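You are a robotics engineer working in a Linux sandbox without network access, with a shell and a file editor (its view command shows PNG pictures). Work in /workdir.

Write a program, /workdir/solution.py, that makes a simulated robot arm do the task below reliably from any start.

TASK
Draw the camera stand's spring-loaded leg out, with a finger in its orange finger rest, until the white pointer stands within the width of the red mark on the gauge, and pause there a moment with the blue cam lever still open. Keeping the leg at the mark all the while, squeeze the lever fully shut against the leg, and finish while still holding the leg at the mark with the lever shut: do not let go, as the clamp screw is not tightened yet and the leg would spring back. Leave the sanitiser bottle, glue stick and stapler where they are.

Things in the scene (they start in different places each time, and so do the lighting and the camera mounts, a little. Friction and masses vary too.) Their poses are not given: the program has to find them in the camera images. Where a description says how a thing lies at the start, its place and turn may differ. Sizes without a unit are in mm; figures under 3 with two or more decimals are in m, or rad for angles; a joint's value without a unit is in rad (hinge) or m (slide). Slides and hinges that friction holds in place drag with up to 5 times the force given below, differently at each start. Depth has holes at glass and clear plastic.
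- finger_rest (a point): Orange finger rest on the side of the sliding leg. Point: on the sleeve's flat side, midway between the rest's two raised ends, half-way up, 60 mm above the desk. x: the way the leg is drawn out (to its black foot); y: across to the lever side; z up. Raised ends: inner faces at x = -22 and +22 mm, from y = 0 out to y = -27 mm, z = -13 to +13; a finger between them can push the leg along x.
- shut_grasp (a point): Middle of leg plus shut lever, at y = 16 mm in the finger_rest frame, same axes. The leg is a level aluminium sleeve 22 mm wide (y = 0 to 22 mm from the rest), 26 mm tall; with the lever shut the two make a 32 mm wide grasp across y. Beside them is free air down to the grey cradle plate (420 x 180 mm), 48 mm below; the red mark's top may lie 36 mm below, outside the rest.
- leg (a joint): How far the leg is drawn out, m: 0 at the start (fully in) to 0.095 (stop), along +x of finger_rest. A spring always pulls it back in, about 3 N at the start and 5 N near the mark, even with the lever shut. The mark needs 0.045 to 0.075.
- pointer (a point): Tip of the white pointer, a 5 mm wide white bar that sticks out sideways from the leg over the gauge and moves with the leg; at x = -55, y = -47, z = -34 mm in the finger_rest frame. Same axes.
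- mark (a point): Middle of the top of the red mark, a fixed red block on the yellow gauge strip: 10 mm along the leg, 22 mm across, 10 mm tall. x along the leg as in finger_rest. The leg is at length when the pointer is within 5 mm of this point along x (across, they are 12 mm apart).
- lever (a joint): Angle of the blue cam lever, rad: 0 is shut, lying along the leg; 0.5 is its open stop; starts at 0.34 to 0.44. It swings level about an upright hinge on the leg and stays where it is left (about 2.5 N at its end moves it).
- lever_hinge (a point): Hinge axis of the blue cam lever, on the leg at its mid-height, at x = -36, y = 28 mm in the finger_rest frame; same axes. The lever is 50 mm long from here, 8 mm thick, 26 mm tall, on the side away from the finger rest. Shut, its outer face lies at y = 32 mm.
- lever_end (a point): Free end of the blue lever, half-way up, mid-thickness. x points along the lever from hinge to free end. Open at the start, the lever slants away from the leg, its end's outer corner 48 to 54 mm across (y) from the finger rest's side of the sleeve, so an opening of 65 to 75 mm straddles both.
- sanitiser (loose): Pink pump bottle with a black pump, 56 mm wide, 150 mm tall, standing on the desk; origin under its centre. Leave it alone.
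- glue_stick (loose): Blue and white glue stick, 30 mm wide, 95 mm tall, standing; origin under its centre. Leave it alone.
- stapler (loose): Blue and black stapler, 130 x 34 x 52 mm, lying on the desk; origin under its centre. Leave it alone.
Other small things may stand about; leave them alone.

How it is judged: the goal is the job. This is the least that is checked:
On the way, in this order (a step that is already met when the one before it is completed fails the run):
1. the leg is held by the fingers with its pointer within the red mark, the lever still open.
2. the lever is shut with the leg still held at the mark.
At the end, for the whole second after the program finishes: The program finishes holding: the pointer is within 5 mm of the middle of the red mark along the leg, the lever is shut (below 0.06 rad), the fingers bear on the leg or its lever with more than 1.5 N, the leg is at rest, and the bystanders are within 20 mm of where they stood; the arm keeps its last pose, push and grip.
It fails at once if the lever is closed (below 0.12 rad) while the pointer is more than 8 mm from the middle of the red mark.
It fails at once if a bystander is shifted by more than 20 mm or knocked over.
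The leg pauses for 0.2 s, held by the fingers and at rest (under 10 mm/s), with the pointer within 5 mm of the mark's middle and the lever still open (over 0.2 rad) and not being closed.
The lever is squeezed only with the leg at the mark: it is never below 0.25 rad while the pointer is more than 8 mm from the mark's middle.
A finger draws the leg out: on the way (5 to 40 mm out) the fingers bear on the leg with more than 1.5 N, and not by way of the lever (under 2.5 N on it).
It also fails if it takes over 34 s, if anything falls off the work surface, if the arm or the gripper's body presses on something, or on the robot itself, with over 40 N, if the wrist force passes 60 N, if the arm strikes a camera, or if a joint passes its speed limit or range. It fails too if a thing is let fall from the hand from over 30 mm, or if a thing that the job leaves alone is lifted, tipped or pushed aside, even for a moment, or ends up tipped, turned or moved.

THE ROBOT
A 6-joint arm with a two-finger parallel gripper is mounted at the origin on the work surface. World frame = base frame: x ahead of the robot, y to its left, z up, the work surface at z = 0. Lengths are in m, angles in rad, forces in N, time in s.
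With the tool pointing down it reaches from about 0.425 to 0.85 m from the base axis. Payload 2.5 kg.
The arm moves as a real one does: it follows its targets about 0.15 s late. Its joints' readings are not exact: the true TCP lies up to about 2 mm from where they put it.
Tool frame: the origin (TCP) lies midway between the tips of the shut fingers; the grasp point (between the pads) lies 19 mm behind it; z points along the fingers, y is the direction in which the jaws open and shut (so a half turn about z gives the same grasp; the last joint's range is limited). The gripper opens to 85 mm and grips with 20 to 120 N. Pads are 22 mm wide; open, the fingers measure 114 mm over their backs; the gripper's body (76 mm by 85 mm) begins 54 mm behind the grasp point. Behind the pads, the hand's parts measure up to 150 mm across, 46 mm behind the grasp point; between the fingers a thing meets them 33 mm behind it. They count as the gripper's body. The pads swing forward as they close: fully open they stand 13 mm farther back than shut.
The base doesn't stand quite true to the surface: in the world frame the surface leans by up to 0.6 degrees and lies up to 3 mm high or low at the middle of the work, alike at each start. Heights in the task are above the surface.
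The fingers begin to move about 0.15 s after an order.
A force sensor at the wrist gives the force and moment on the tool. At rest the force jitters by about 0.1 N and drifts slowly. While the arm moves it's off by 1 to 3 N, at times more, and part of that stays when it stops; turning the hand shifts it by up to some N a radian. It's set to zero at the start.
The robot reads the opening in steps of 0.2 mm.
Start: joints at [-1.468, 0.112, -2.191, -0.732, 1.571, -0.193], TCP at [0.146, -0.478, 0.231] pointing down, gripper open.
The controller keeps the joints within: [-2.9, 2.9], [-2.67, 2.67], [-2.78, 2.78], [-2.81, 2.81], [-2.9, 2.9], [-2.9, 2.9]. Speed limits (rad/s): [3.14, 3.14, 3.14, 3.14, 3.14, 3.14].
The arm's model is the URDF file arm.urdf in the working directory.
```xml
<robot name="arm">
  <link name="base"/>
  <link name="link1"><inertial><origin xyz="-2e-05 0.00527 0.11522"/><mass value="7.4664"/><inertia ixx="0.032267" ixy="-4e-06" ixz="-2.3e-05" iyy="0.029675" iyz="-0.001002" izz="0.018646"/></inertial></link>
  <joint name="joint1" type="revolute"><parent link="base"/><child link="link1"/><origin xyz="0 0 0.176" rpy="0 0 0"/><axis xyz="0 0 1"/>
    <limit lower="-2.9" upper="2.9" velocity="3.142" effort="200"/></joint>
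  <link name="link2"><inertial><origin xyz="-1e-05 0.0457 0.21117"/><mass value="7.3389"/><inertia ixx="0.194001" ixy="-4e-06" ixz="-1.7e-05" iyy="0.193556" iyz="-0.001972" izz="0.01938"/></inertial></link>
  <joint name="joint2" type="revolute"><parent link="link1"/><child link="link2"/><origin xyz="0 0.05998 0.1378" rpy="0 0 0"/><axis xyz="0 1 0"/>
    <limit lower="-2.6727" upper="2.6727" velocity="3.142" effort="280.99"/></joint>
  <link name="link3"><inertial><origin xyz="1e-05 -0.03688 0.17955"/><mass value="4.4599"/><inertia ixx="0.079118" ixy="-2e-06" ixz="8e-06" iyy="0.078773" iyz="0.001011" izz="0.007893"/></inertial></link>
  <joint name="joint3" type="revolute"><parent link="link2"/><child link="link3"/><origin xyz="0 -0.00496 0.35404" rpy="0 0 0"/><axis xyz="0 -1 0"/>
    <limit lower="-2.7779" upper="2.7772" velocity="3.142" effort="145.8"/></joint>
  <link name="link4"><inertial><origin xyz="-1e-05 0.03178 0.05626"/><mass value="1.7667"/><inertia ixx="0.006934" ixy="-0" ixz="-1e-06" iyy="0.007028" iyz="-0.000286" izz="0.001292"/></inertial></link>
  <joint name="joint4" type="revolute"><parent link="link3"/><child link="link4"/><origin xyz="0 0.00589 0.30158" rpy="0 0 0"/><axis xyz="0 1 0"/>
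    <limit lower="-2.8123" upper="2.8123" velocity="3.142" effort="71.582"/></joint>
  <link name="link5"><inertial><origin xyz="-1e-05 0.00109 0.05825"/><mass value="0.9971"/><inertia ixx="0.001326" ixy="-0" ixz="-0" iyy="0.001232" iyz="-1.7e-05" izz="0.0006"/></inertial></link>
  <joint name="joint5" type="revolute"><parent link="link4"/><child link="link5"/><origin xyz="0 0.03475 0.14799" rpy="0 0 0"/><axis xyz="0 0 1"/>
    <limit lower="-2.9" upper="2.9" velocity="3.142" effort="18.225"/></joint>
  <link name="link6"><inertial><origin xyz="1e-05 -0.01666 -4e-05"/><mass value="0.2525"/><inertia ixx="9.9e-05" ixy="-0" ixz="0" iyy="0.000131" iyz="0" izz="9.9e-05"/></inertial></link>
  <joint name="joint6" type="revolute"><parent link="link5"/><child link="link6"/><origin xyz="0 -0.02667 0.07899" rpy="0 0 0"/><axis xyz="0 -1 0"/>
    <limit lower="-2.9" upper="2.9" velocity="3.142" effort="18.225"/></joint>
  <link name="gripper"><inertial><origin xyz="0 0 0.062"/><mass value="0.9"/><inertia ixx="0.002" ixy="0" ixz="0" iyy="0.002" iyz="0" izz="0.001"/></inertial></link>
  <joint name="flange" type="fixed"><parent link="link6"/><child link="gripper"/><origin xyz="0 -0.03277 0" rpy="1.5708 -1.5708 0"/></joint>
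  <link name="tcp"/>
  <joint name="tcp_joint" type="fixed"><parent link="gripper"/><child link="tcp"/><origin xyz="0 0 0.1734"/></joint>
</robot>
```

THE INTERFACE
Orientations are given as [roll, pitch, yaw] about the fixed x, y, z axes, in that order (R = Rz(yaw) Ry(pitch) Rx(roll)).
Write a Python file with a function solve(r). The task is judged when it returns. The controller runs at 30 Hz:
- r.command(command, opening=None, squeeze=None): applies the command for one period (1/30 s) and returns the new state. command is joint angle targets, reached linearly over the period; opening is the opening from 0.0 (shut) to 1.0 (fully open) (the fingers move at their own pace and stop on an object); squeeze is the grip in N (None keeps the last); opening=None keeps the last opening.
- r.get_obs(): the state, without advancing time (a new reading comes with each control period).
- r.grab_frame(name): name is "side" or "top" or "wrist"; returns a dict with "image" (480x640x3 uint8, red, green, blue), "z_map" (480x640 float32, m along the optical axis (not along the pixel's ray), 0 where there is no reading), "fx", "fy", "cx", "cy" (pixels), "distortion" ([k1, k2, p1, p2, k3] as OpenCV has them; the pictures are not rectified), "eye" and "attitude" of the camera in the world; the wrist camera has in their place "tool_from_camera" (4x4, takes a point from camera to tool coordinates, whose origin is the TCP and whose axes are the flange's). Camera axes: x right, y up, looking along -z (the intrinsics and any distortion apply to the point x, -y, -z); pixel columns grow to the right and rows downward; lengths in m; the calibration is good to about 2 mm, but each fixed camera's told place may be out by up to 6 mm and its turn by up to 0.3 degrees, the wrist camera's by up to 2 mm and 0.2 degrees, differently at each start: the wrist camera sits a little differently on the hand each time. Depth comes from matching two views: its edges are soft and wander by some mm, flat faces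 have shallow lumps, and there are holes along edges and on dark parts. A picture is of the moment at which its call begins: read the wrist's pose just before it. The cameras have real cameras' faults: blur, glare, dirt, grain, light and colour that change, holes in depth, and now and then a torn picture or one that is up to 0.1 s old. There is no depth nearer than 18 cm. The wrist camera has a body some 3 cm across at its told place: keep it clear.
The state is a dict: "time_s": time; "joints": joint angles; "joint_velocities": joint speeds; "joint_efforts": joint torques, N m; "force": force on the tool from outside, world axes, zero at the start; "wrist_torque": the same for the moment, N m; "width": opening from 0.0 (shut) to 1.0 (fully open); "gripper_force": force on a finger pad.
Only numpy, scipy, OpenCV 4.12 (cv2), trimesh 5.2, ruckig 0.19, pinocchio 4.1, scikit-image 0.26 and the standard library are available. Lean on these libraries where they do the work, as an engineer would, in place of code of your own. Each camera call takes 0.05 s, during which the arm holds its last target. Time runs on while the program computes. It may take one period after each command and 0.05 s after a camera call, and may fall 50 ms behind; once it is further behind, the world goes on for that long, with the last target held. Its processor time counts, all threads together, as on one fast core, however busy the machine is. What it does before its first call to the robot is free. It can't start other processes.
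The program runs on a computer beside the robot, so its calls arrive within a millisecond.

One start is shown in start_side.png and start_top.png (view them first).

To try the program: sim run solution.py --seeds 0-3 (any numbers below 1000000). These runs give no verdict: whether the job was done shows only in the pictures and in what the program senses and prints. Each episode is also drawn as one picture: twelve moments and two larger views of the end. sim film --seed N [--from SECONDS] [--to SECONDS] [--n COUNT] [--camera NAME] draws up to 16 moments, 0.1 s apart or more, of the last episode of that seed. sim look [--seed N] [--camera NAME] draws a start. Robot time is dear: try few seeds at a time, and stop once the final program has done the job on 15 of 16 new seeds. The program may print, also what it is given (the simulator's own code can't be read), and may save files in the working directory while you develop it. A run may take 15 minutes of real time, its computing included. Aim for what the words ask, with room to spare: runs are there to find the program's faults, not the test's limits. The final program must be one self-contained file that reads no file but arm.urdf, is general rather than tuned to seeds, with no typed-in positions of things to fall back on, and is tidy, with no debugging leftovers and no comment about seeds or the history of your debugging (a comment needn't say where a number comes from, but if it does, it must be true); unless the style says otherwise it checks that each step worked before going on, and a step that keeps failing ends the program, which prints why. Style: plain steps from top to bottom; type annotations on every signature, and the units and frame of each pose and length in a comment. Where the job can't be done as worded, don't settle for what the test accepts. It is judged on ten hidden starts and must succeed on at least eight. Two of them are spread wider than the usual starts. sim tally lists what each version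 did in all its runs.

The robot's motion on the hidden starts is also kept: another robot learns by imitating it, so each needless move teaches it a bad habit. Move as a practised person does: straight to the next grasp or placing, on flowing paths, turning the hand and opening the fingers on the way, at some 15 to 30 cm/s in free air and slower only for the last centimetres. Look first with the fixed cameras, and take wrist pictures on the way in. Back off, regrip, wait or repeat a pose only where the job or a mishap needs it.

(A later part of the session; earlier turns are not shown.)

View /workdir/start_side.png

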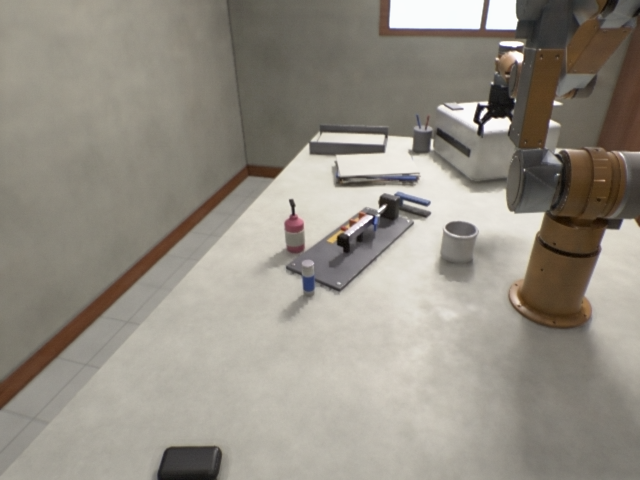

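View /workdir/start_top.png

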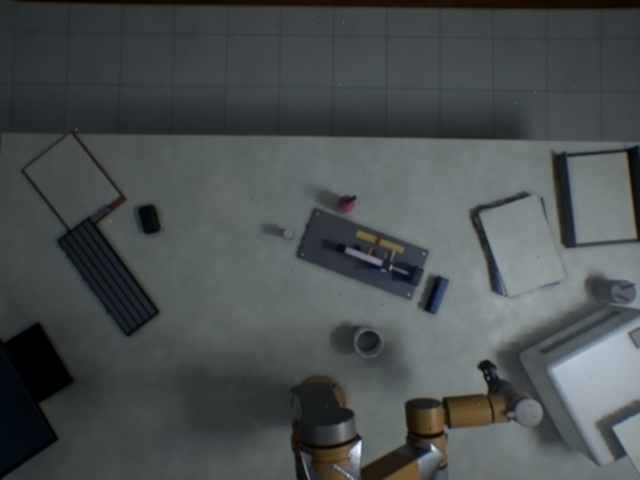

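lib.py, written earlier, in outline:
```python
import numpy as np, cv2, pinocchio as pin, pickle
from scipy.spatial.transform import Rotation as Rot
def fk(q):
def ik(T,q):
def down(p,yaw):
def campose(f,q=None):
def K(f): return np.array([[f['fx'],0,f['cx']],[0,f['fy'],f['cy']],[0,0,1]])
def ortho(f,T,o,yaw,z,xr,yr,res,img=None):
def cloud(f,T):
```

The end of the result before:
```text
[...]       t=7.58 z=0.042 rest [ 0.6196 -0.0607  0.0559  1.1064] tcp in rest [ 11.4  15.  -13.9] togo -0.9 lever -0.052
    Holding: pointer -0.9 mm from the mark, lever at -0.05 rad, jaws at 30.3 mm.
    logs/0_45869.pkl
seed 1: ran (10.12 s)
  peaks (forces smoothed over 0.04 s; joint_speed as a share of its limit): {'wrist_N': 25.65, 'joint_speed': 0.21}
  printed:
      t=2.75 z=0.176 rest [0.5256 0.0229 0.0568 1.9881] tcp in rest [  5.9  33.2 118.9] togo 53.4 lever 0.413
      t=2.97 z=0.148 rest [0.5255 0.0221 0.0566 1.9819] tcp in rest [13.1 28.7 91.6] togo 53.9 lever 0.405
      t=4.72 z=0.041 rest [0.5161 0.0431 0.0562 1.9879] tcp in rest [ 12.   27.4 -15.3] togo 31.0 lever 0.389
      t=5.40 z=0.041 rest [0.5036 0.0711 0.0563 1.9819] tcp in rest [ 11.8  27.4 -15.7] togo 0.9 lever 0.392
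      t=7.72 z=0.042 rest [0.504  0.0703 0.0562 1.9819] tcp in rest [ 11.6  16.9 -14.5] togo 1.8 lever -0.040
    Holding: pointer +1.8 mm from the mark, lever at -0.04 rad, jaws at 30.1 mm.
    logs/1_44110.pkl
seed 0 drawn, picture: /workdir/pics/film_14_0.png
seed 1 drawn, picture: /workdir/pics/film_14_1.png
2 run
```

```bash
cd /workdir; cat > plot.py <<'E'
from lib import *
import sys, solution as S
np.set_printoptions(precision=1,suppress=True,linewidth=200)
L=pickle.load(open(sys.argv[1],'rb'));rest=[v for v in L['v'] if v[5]][1][5][0]
t0=float(sys.argv[2]);pp=None
for i,(o,q,op) in enumerate(L['s']):
    p=fk(o['joints'])[:3,3];t=o['time_s']
    v=0 if pp is None else np.linalg.norm(p-pp)/(t-pt);pp=p;pt=t
    if t>t0 and i%2==0: print('%.2f'%t,'cmd',S.turned(-rest[3],fk(q)[:3,3]-rest[:3])*1e3,'act',S.turned(-rest[3],p-rest[:3])*1e3,'v %.0f'%(v*1e3),'F',S.turned(-rest[3],o['force']),'op %.1f w %.1f g %.1f'%((op or 0)*85,o['width']*85,o['gripper_force']))
E
cat > ov.py <<'E'
from lib import *
import sys, solution as S
rows=[]
for n in sys.argv[1:]:
    L=pickle.load(open(n,'rb'));row=[]
    V=L['v'];V=[V[1],V[-2],V[-1]]
    for t,f,cam,tcp,g,st in V:
        im=cv2.resize(f['image'][...,::-1],None,fx=2,fy=2,interpolation=cv2.INTER_CUBIC)
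        if st:
            rest,togo,lev=st
            def poly(P,c):
                W=rest[:3]+S.turned(rest[3],np.array(P)*1e-3);C=(W-cam[:3,3])@cam[:3,:3]
                u=cv2.projectPoints(C,np.zeros(3),np.zeros(3),K(f),f['distortion'])[0]*2+.5
                cv2.polylines(im,[np.round(u*8).astype(np.int32)],True,c,1,cv2.LINE_AA,3)
            def box(x0,x1,y0,y1,z,c): poly([[x0,y0,z],[x1,y0,z],[x1,y1,z],[x0,y1,z]],c)
            box(-29,-22,-27,0,13,(0,255,0));box(22,29,-27,0,13,(0,255,0));box(-20,60,0,22,13,(0,0,255))
            box(-57.5,-52.5,-47,-10,-32,(0,0,255));m=togo*1e3-55;box(m-5,m+5,-70,-48,-36,(255,255,0))
            c,s=np.cos(lev),np.sin(lev);poly([[-36+c*a-s*b,28+s*a+c*b,13] for a,b in[(0,-4),(50,-4),(50,4),(0,4)]],(0,255,255))
        row.append(im[60:760,300:1100])
    rows.append(np.hstack(row))
cv2.imwrite('w.png',np.vstack(rows))
E
python3 plot.py logs/0_*.pkl 2.2; python3 ov.py logs/0_* logs/1_*
```

View /workdir/w.png

View /workdir/pics/film_14_0.png

```text
2.22 cmd [-31.5  34.6 149.4] act [-65.9  41.3 163.2] v 279 F [-1.1 -5.3  0.5] op 71.0 w 72.0 g 0.0
2.28 cmd [-18.8  32.7 140.6] act [-49.2  38.2 157.2] v 269 F [ 1.  -6.3  0.8] op 70.7 w 71.5 g 0.0
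2.35 cmd [ -8.9  31.4 131.7] act [-34.2  35.9 149.5] v 251 F [ 0.1 -6.4 -0.1] op 70.4 w 71.0 g 0.0
2.42 cmd [ -1.7  30.5 122.7] act [-21.5  34.2 140.8] v 225 F [ 0.3 -6.5 -0.2] op 70.2 w 70.7 g 0.0
2.48 cmd [  2.8  29.9 113.8] act [-11.3  33.  131.9] v 196 F [-0.3 -6.2 -0.3] op 70.1 w 70.4 g 0.0
2.55 cmd [  5.2  29.6 104.9] act [ -3.8  32.  122.9] v 169 F [-0.1 -6.3 -0.3] op 70.0 w 70.2 g 0.0
2.67 cmd [ 6.1 29.5 89.3] act [  3.5  30.4 108.4] v 134 F [-0.1 -6.9 -0.6] op 70.0 w 70.1 g 0.0
2.73 cmd [ 5.9 29.4 80.1] act [  5.4  29.6 101.5] v 104 F [ 0.2 -6.6  0.3] op 70.0 w 70.1 g 0.0
2.80 cmd [ 5.2 29.1 70.3] act [ 6.  29.  92.1] v 158 F [-0.3 -7.2 -0.4] op 70.0 w 70.1 g 0.0
2.92 cmd [ 3.4 28.2 53.8] act [ 5.8 30.1 74.9] v 121 F [-0.8 -6.1 -1.2] op 70.0 w 70.1 g 0.0
2.98 cmd [ 2.7 27.9 45.9] act [ 6.1 28.1 67.1] v 135 F [-0.3 -7.4  1.5] op 70.0 w 70.1 g 0.0
3.05 cmd [ 2.3 27.8 39.1] act [ 4.8 28.5 56.1] v 166 F [-1.4 -6.9 -0.2] op 70.0 w 70.1 g 0.0
3.12 cmd [ 2.2 27.9 32.8] act [ 4.2 28.7 47.2] v 124 F [-0.5 -6.9 -0.8] op 70.0 w 70.1 g 0.0
3.18 cmd [ 2.1 28.  26.3] act [ 3.8 28.3 40.1] v 102 F [-1.  -6.7 -0.5] op 70.0 w 70.1 g 0.0
3.25 cmd [ 2.  28.  19.6] act [ 3.6 28.  33.6] v 97 F [-0.7 -6.8  0.3] op 70.0 w 70.1 g 0.0
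3.32 cmd [ 2.  28.  12.9] act [ 3.5 27.9 27.2] v 98 F [-1.2 -7.3 -0.1] op 70.0 w 70.1 g 0.0
3.38 cmd [ 2.  28.   6.1] act [ 3.4 27.8 20.6] v 100 F [-0.7 -6.6 -0.4] op 70.0 w 70.1 g 0.0
3.45 cmd [ 2.  28.  -0.7] act [ 3.1 27.9 13.7] v 105 F [-0.8 -6.5  0.5] op 70.0 w 70.1 g 0.0
3.52 cmd [ 2.  28.  -6.7] act [ 2.9 28.4  6.5] v 109 F [-0.3 -6.7 -0.5] op 70.0 w 70.1 g 0.0
3.58 cmd [  2.   28.  -11.4] act [ 2.7 28.9 -0.5] v 102 F [-0.7 -6.6 -0.4] op 70.0 w 70.1 g 0.0
3.65 cmd [  2.   28.  -14.4] act [ 2.5 28.9 -6.4] v 83 F [-0.8 -6.4 -0.6] op 70.0 w 70.1 g 0.0
3.72 cmd [  2.   28.  -15.7] act [  2.3  28.7 -10.8] v 62 F [-0.7 -6.5 -0.6] op 70.0 w 70.1 g 0.0
3.78 cmd [  2.2  28.  -16. ] act [  2.2  28.6 -13.8] v 38 F [-1.  -6.8 -0.3] op 70.0 w 70.1 g 0.0
3.85 cmd [  3.  28. -16.] act [  2.2  28.4 -15.1] v 16 F [-0.7 -6.7 -0.2] op 70.0 w 70.1 g 0.0
3.92 cmd [  4.6  28.  -16. ] act [  2.3  28.  -15.4] v 7 F [-0.6 -6.6 -0.4] op 70.0 w 70.1 g 0.0
3.98 cmd [  7.3  28.  -16. ] act [  2.5  27.5 -15.4] v 9 F [-1.2 -6.6  0.1] op 70.0 w 70.1 g 0.0
4.05 cmd [ 11.1  28.  -16. ] act [  4.2  27.3 -15.3] v 32 F [-0.9 -6.7 -0.2] op 70.0 w 70.1 g 0.0
4.12 cmd [ 16.  28. -16.] act [  7.1  26.9 -15. ] v 48 F [-1.3 -7.1  0.1] op 70.0 w 70.1 g 0.0
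4.18 cmd [ 21.7  28.  -16. ] act [ 10.4  26.9 -15. ] v 44 F [-5.5 -5.6  2.4] op 70.0 w 70.1 g 2.5
4.25 cmd [ 28.  28. -16.] act [ 14.4  26.9 -15.1] v 66 F [-6.1 -5.   4.1] op 70.0 w 70.1 g 2.2
4.32 cmd [ 34.5  28.  -16. ] act [ 20.4  26.9 -15.1] v 92 F [-5.  -4.8  3.8] op 70.0 w 70.1 g 2.2
4.38 cmd [ 41.  28. -16.] act [ 26.7  26.9 -15.1] v 97 F [-5.5 -4.4  4.2] op 70.0 w 70.1 g 2.3
4.45 cmd [ 47.5  28.  -16. ] act [ 33.4  26.9 -15.1] v 101 F [-5.1 -5.7  4.2] op 70.0 w 70.1 g 2.4
4.52 cmd [ 54.  28. -16.] act [ 40.   27.  -15.2] v 99 F [-5.7 -6.1  4.5] op 70.0 w 70.1 g 2.5
4.63 cmd [ 64.6  28.  -16. ] act [ 51.2  27.1 -15.2] v 95 F [-4.6 -7.5  4.1] op 70.0 w 70.1 g 2.4
4.70 cmd [ 69.7  28.  -16. ] act [ 56.1  27.1 -15.3] v 73 F [-7.5 -5.8  5.7] op 70.0 w 70.1 g 2.8
4.77 cmd [ 73.9  28.  -16. ] act [ 62.6  27.2 -15.4] v 101 F [-6.5 -7.8  3.8] op 70.0 w 70.1 g 2.7
4.83 cmd [ 76.9  28.  -16. ] act [ 68.1  27.2 -15.4] v 76 F [-6.  -7.1  4.6] op 70.0 w 70.1 g 2.7
4.90 cmd [ 78.9  28.  -16. ] act [ 72.5  27.2 -15.4] v 62 F [-5.8 -7.5  4.9] op 70.0 w 70.1 g 2.7
4.97 cmd [ 79.9  28.  -16. ] act [ 75.8  27.2 -15.4] v 44 F [-5.7 -7.1  5.3] op 70.0 w 70.1 g 2.7
5.03 cmd [ 80.2  28.  -16. ] act [ 77.9  27.2 -15.4] v 29 F [-5.8 -7.1  5. ] op 70.0 w 70.1 g 2.6
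5.10 cmd [ 80.2  28.  -16. ] act [ 79.2  27.2 -15.4] v 15 F [-5.9 -6.7  5.1] op 70.0 w 70.1 g 2.6
5.17 cmd [ 80.2  28.  -16. ] act [ 79.8  27.3 -15.3] v 7 F [-6.5 -6.7  5.4] op 70.0 w 70.1 g 2.6
5.23 cmd [ 80.2  28.  -16. ] act [ 80.   27.2 -15.3] v 2 F [-6.1 -6.6  5.9] op 70.0 w 70.1 g 2.6
5.35 cmd [ 80.2  28.  -16. ] act [ 80.1  27.2 -15.3] v 0 F [-5.7 -6.4  6.1] op 70.0 w 70.1 g 2.6
5.42 cmd [ 80.2  28.  -16. ] act [ 80.1  27.3 -15.3] v 0 F [-6.  -6.3  5.7] op 70.0 w 70.1 g 2.6
5.48 cmd [ 80.2  28.  -16. ] act [ 80.1  27.3 -15.4] v 0 F [-5.9 -6.3  5.8] op 70.0 w 70.1 g 2.6
5.55 cmd [ 80.2  28.  -16. ] act [ 80.1  27.3 -15.4] v 0 F [-6.1 -6.4  6.1] op 70.0 w 70.1 g 2.6
5.62 cmd [ 80.2  28.  -16. ] act [ 80.1  27.3 -15.4] v 0 F [-6.  -6.2  6.1] op 70.0 w 70.1 g 2.6
5.68 cmd [ 80.2  28.  -16. ] act [ 80.1  27.3 -15.4] v 0 F [-6.  -6.4  6. ] op 70.0 w 70.1 g 2.6
5.75 cmd [ 80.2  27.9 -16. ] act [ 80.1  27.2 -15.3] v 0 F [-6.  -6.3  5.7] op 69.8 w 70.1 g 2.6
5.82 cmd [ 80.2  27.7 -16. ] act [ 80.1  27.2 -15.3] v 0 F [-5.8 -6.1  6. ] op 69.0 w 70.1 g 2.6
5.88 cmd [ 80.2  27.2 -16. ] act [ 80.1  27.2 -15.4] v 2 F [-5.8 -7.4  4.9] op 67.4 w 69.9 g 2.4
5.95 cmd [ 80.2  26.4 -16. ] act [ 80.1  26.9 -15.4] v 6 F [-5.6 -8.5  4.3] op 65.0 w 69.1 g 2.4
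6.02 cmd [ 80.2  25.5 -16. ] act [ 80.2  26.4 -15.4] v 8 F [-5.5 -8.7  3.7] op 62.1 w 67.7 g 2.4
6.08 cmd [ 80.2  24.5 -16. ] act [ 80.4  25.7 -15.4] v 11 F [-5.4 -9.   3.2] op 58.9 w 65.5 g 2.4
6.15 cmd [ 80.2  23.5 -16. ] act [ 80.5  24.9 -15.4] v 13 F [-5.6 -9.4  3.1] op 55.7 w 62.7 g 2.4
6.22 cmd [ 80.2  22.4 -16. ] act [ 80.7  23.9 -15.3] v 15 F [-5.9 -9.7  3.2] op 52.6 w 59.6 g 2.5
6.28 cmd [ 80.2  21.4 -16. ] act [ 80.9  23.  -15.4] v 14 F [-5.7 -9.1  2.9] op 49.4 w 56.4 g 2.4
6.35 cmd [ 80.2  20.4 -16. ] act [ 81.   22.1 -15.4] v 14 F [-5.6 -8.6  4. ] op 46.2 w 53.2 g 3.0
6.42 cmd [ 80.2  19.4 -16. ] act [ 81.9  22.1 -15.6] v 20 F [-5.6  0.5 12.6] op 43.1 w 50.3 g 17.8
6.48 cmd [ 80.2  18.5 -16. ] act [ 81.9  20.6 -15.1] v 27 F [-5.4 -2.1 11.3] op 39.9 w 47.3 g 21.8
6.55 cmd [ 80.2  17.6 -16. ] act [ 81.8  19.  -14.6] v 25 F [-6.1 -6.3  8.8] op 36.1 w 44.1 g 20.6
6.62 cmd [ 80.2  16.9 -16. ] act [ 81.7  17.5 -14.2] v 25 F [-5.1 -8.8  7.8] op 30.8 w 40.9 g 20.0
6.68 cmd [ 80.2  16.3 -16. ] act [ 81.4  15.8 -13.8] v 27 F [ -3.9 -15.    5.4] op 23.9 w 37.4 g 18.7
6.75 cmd [ 80.2  16.  -16. ] act [ 81.4  15.  -13.6] v 5 F [-7.5  2.9 20. ] op 16.2 w 32.8 g 25.9
6.82 cmd [ 80.2  16.1 -16. ] act [ 82.8  15.7 -13.6] v 23 F [-4.4  8.6 26.5] op 9.2 w 30.3 g 41.5
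6.88 cmd [ 80.2  16.4 -16. ] act [ 82.3  15.7 -13.6] v 8 F [-6.2 13.4 30.3] op 3.9 w 30.3 g 40.5
6.95 cmd [ 80.2  16.7 -16. ] act [ 82.7  15.7 -13.6] v 6 F [-5.5 10.7 28.1] op 0.9 w 30.3 g 40.5
7.02 cmd [ 80.2  17.  -16. ] act [ 82.5  15.7 -13.6] v 2 F [-5.6 11.4 28. ] op 0.0 w 30.3 g 40.4
7.08 cmd [ 80.2  17.3 -16. ] act [ 82.5  15.7 -13.6] v 0 F [-5.8 11.  27.9] op 0.0 w 30.3 g 40.4
7.15 cmd [ 80.2  17.6 -16. ] act [ 82.5  15.7 -13.6] v 1 F [-5.2  8.6 26.9] op 0.0 w 30.3 g 40.2
7.22 cmd [ 80.2  17.8 -16. ] act [ 82.3  15.7 -13.6] v 4 F [-5.3  6.9 26.8] op 0.0 w 30.3 g 40.2
7.28 cmd [ 80.2  18.1 -16. ] act [ 82.2  15.7 -13.6] v 1 F [-4.9  4.4 25.4] op 0.0 w 30.3 g 40.3
7.35 cmd [ 80.2  18.2 -16. ] act [ 82.1  15.7 -13.6] v 3 F [-4.9  2.7 24.6] op 0.0 w 30.3 g 40.3
7.42 cmd [ 80.2  18.3 -16. ] act [ 82.   15.7 -13.6] v 1 F [-5.2  1.2 23.1] op 0.0 w 30.3 g 40.4
7.48 cmd [ 80.2  18.4 -16. ] act [ 81.9  15.7 -13.6] v 1 F [-5.  -0.3 22.6] op 0.0 w 30.3 g 40.5
7.55 cmd [ 80.2  18.5 -16. ] act [ 81.8  15.7 -13.6] v 1 F [-5.1 -1.3 22.1] op 0.0 w 30.3 g 40.6
7.67 cmd [ 80.2  18.5 -16. ] act [ 81.7  15.8 -13.6] v 1 F [-5.  -2.5 21. ] op 0.0 w 30.3 g 40.7
7.73 cmd [ 80.2  18.5 -16. ] act [ 81.7  15.7 -13.6] v 0 F [-4.9 -2.8 21.2] op 0.0 w 30.3 g 40.7
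7.80 cmd [ 80.2  18.5 -16. ] act [ 81.7  15.7 -13.6] v 0 F [-4.8 -3.  20.9] op 0.0 w 30.3 g 40.7
7.87 cmd [ 80.2  18.5 -16. ] act [ 81.7  15.7 -13.6] v 0 F [-5.1 -3.  20.9] op 0.0 w 30.3 g 40.7
7.93 cmd [ 80.2  18.5 -16. ] act [ 81.7  15.8 -13.6] v 0 F [-4.9 -3.1 20.8] op 0.0 w 30.3 g 40.7
8.00 cmd [ 80.2  18.5 -16. ] act [ 81.7  15.8 -13.6] v 0 F [-4.9 -3.  20.9] op 0.0 w 30.3 g 40.7
8.07 cmd [ 80.2  18.5 -16. ] act [ 81.7  15.8 -13.6] v 1 F [-5.  -3.  20.9] op 0.0 w 30.3 g 40.7
8.13 cmd [ 80.2  18.5 -16. ] act [ 81.7  15.8 -13.6] v 0 F [-5.  -3.2 20.6] op 0.0 w 30.3 g 40.7
8.20 cmd [ 80.2  18.5 -16. ] act [ 81.7  15.8 -13.6] v 1 F [-5.  -3.2 20.8] op 0.0 w 30.3 g 40.7
8.27 cmd [ 80.2  18.5 -16. ] act [ 81.7  15.8 -13.6] v 0 F [-4.8 -2.9 20.9] op 0.0 w 30.3 g 40.7
8.33 cmd [ 80.2  18.5 -16. ] act [ 81.7  15.7 -13.6] v 0 F [-5.2 -3.2 20.7] op 0.0 w 30.3 g 40.7
8.40 cmd [ 80.2  18.5 -16. ] act [ 81.7  15.8 -13.6] v 0 F [-5.1 -3.1 20.8] op 0.0 w 30.3 g 40.7
8.47 cmd [ 80.2  18.5 -16. ] act [ 81.7  15.8 -13.6] v 0 F [-5.  -2.9 21. ] op 0.0 w 30.3 g 40.7
8.53 cmd [ 80.2  18.5 -16. ] act [ 81.7  15.8 -13.6] v 0 F [-4.9 -3.  21. ] op 0.0 w 30.3 g 40.7
8.60 cmd [ 80.2  18.5 -16. ] act [ 81.7  15.8 -13.6] v 0 F [-5. -3. 21.] op 0.0 w 30.3 g 40.7
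```

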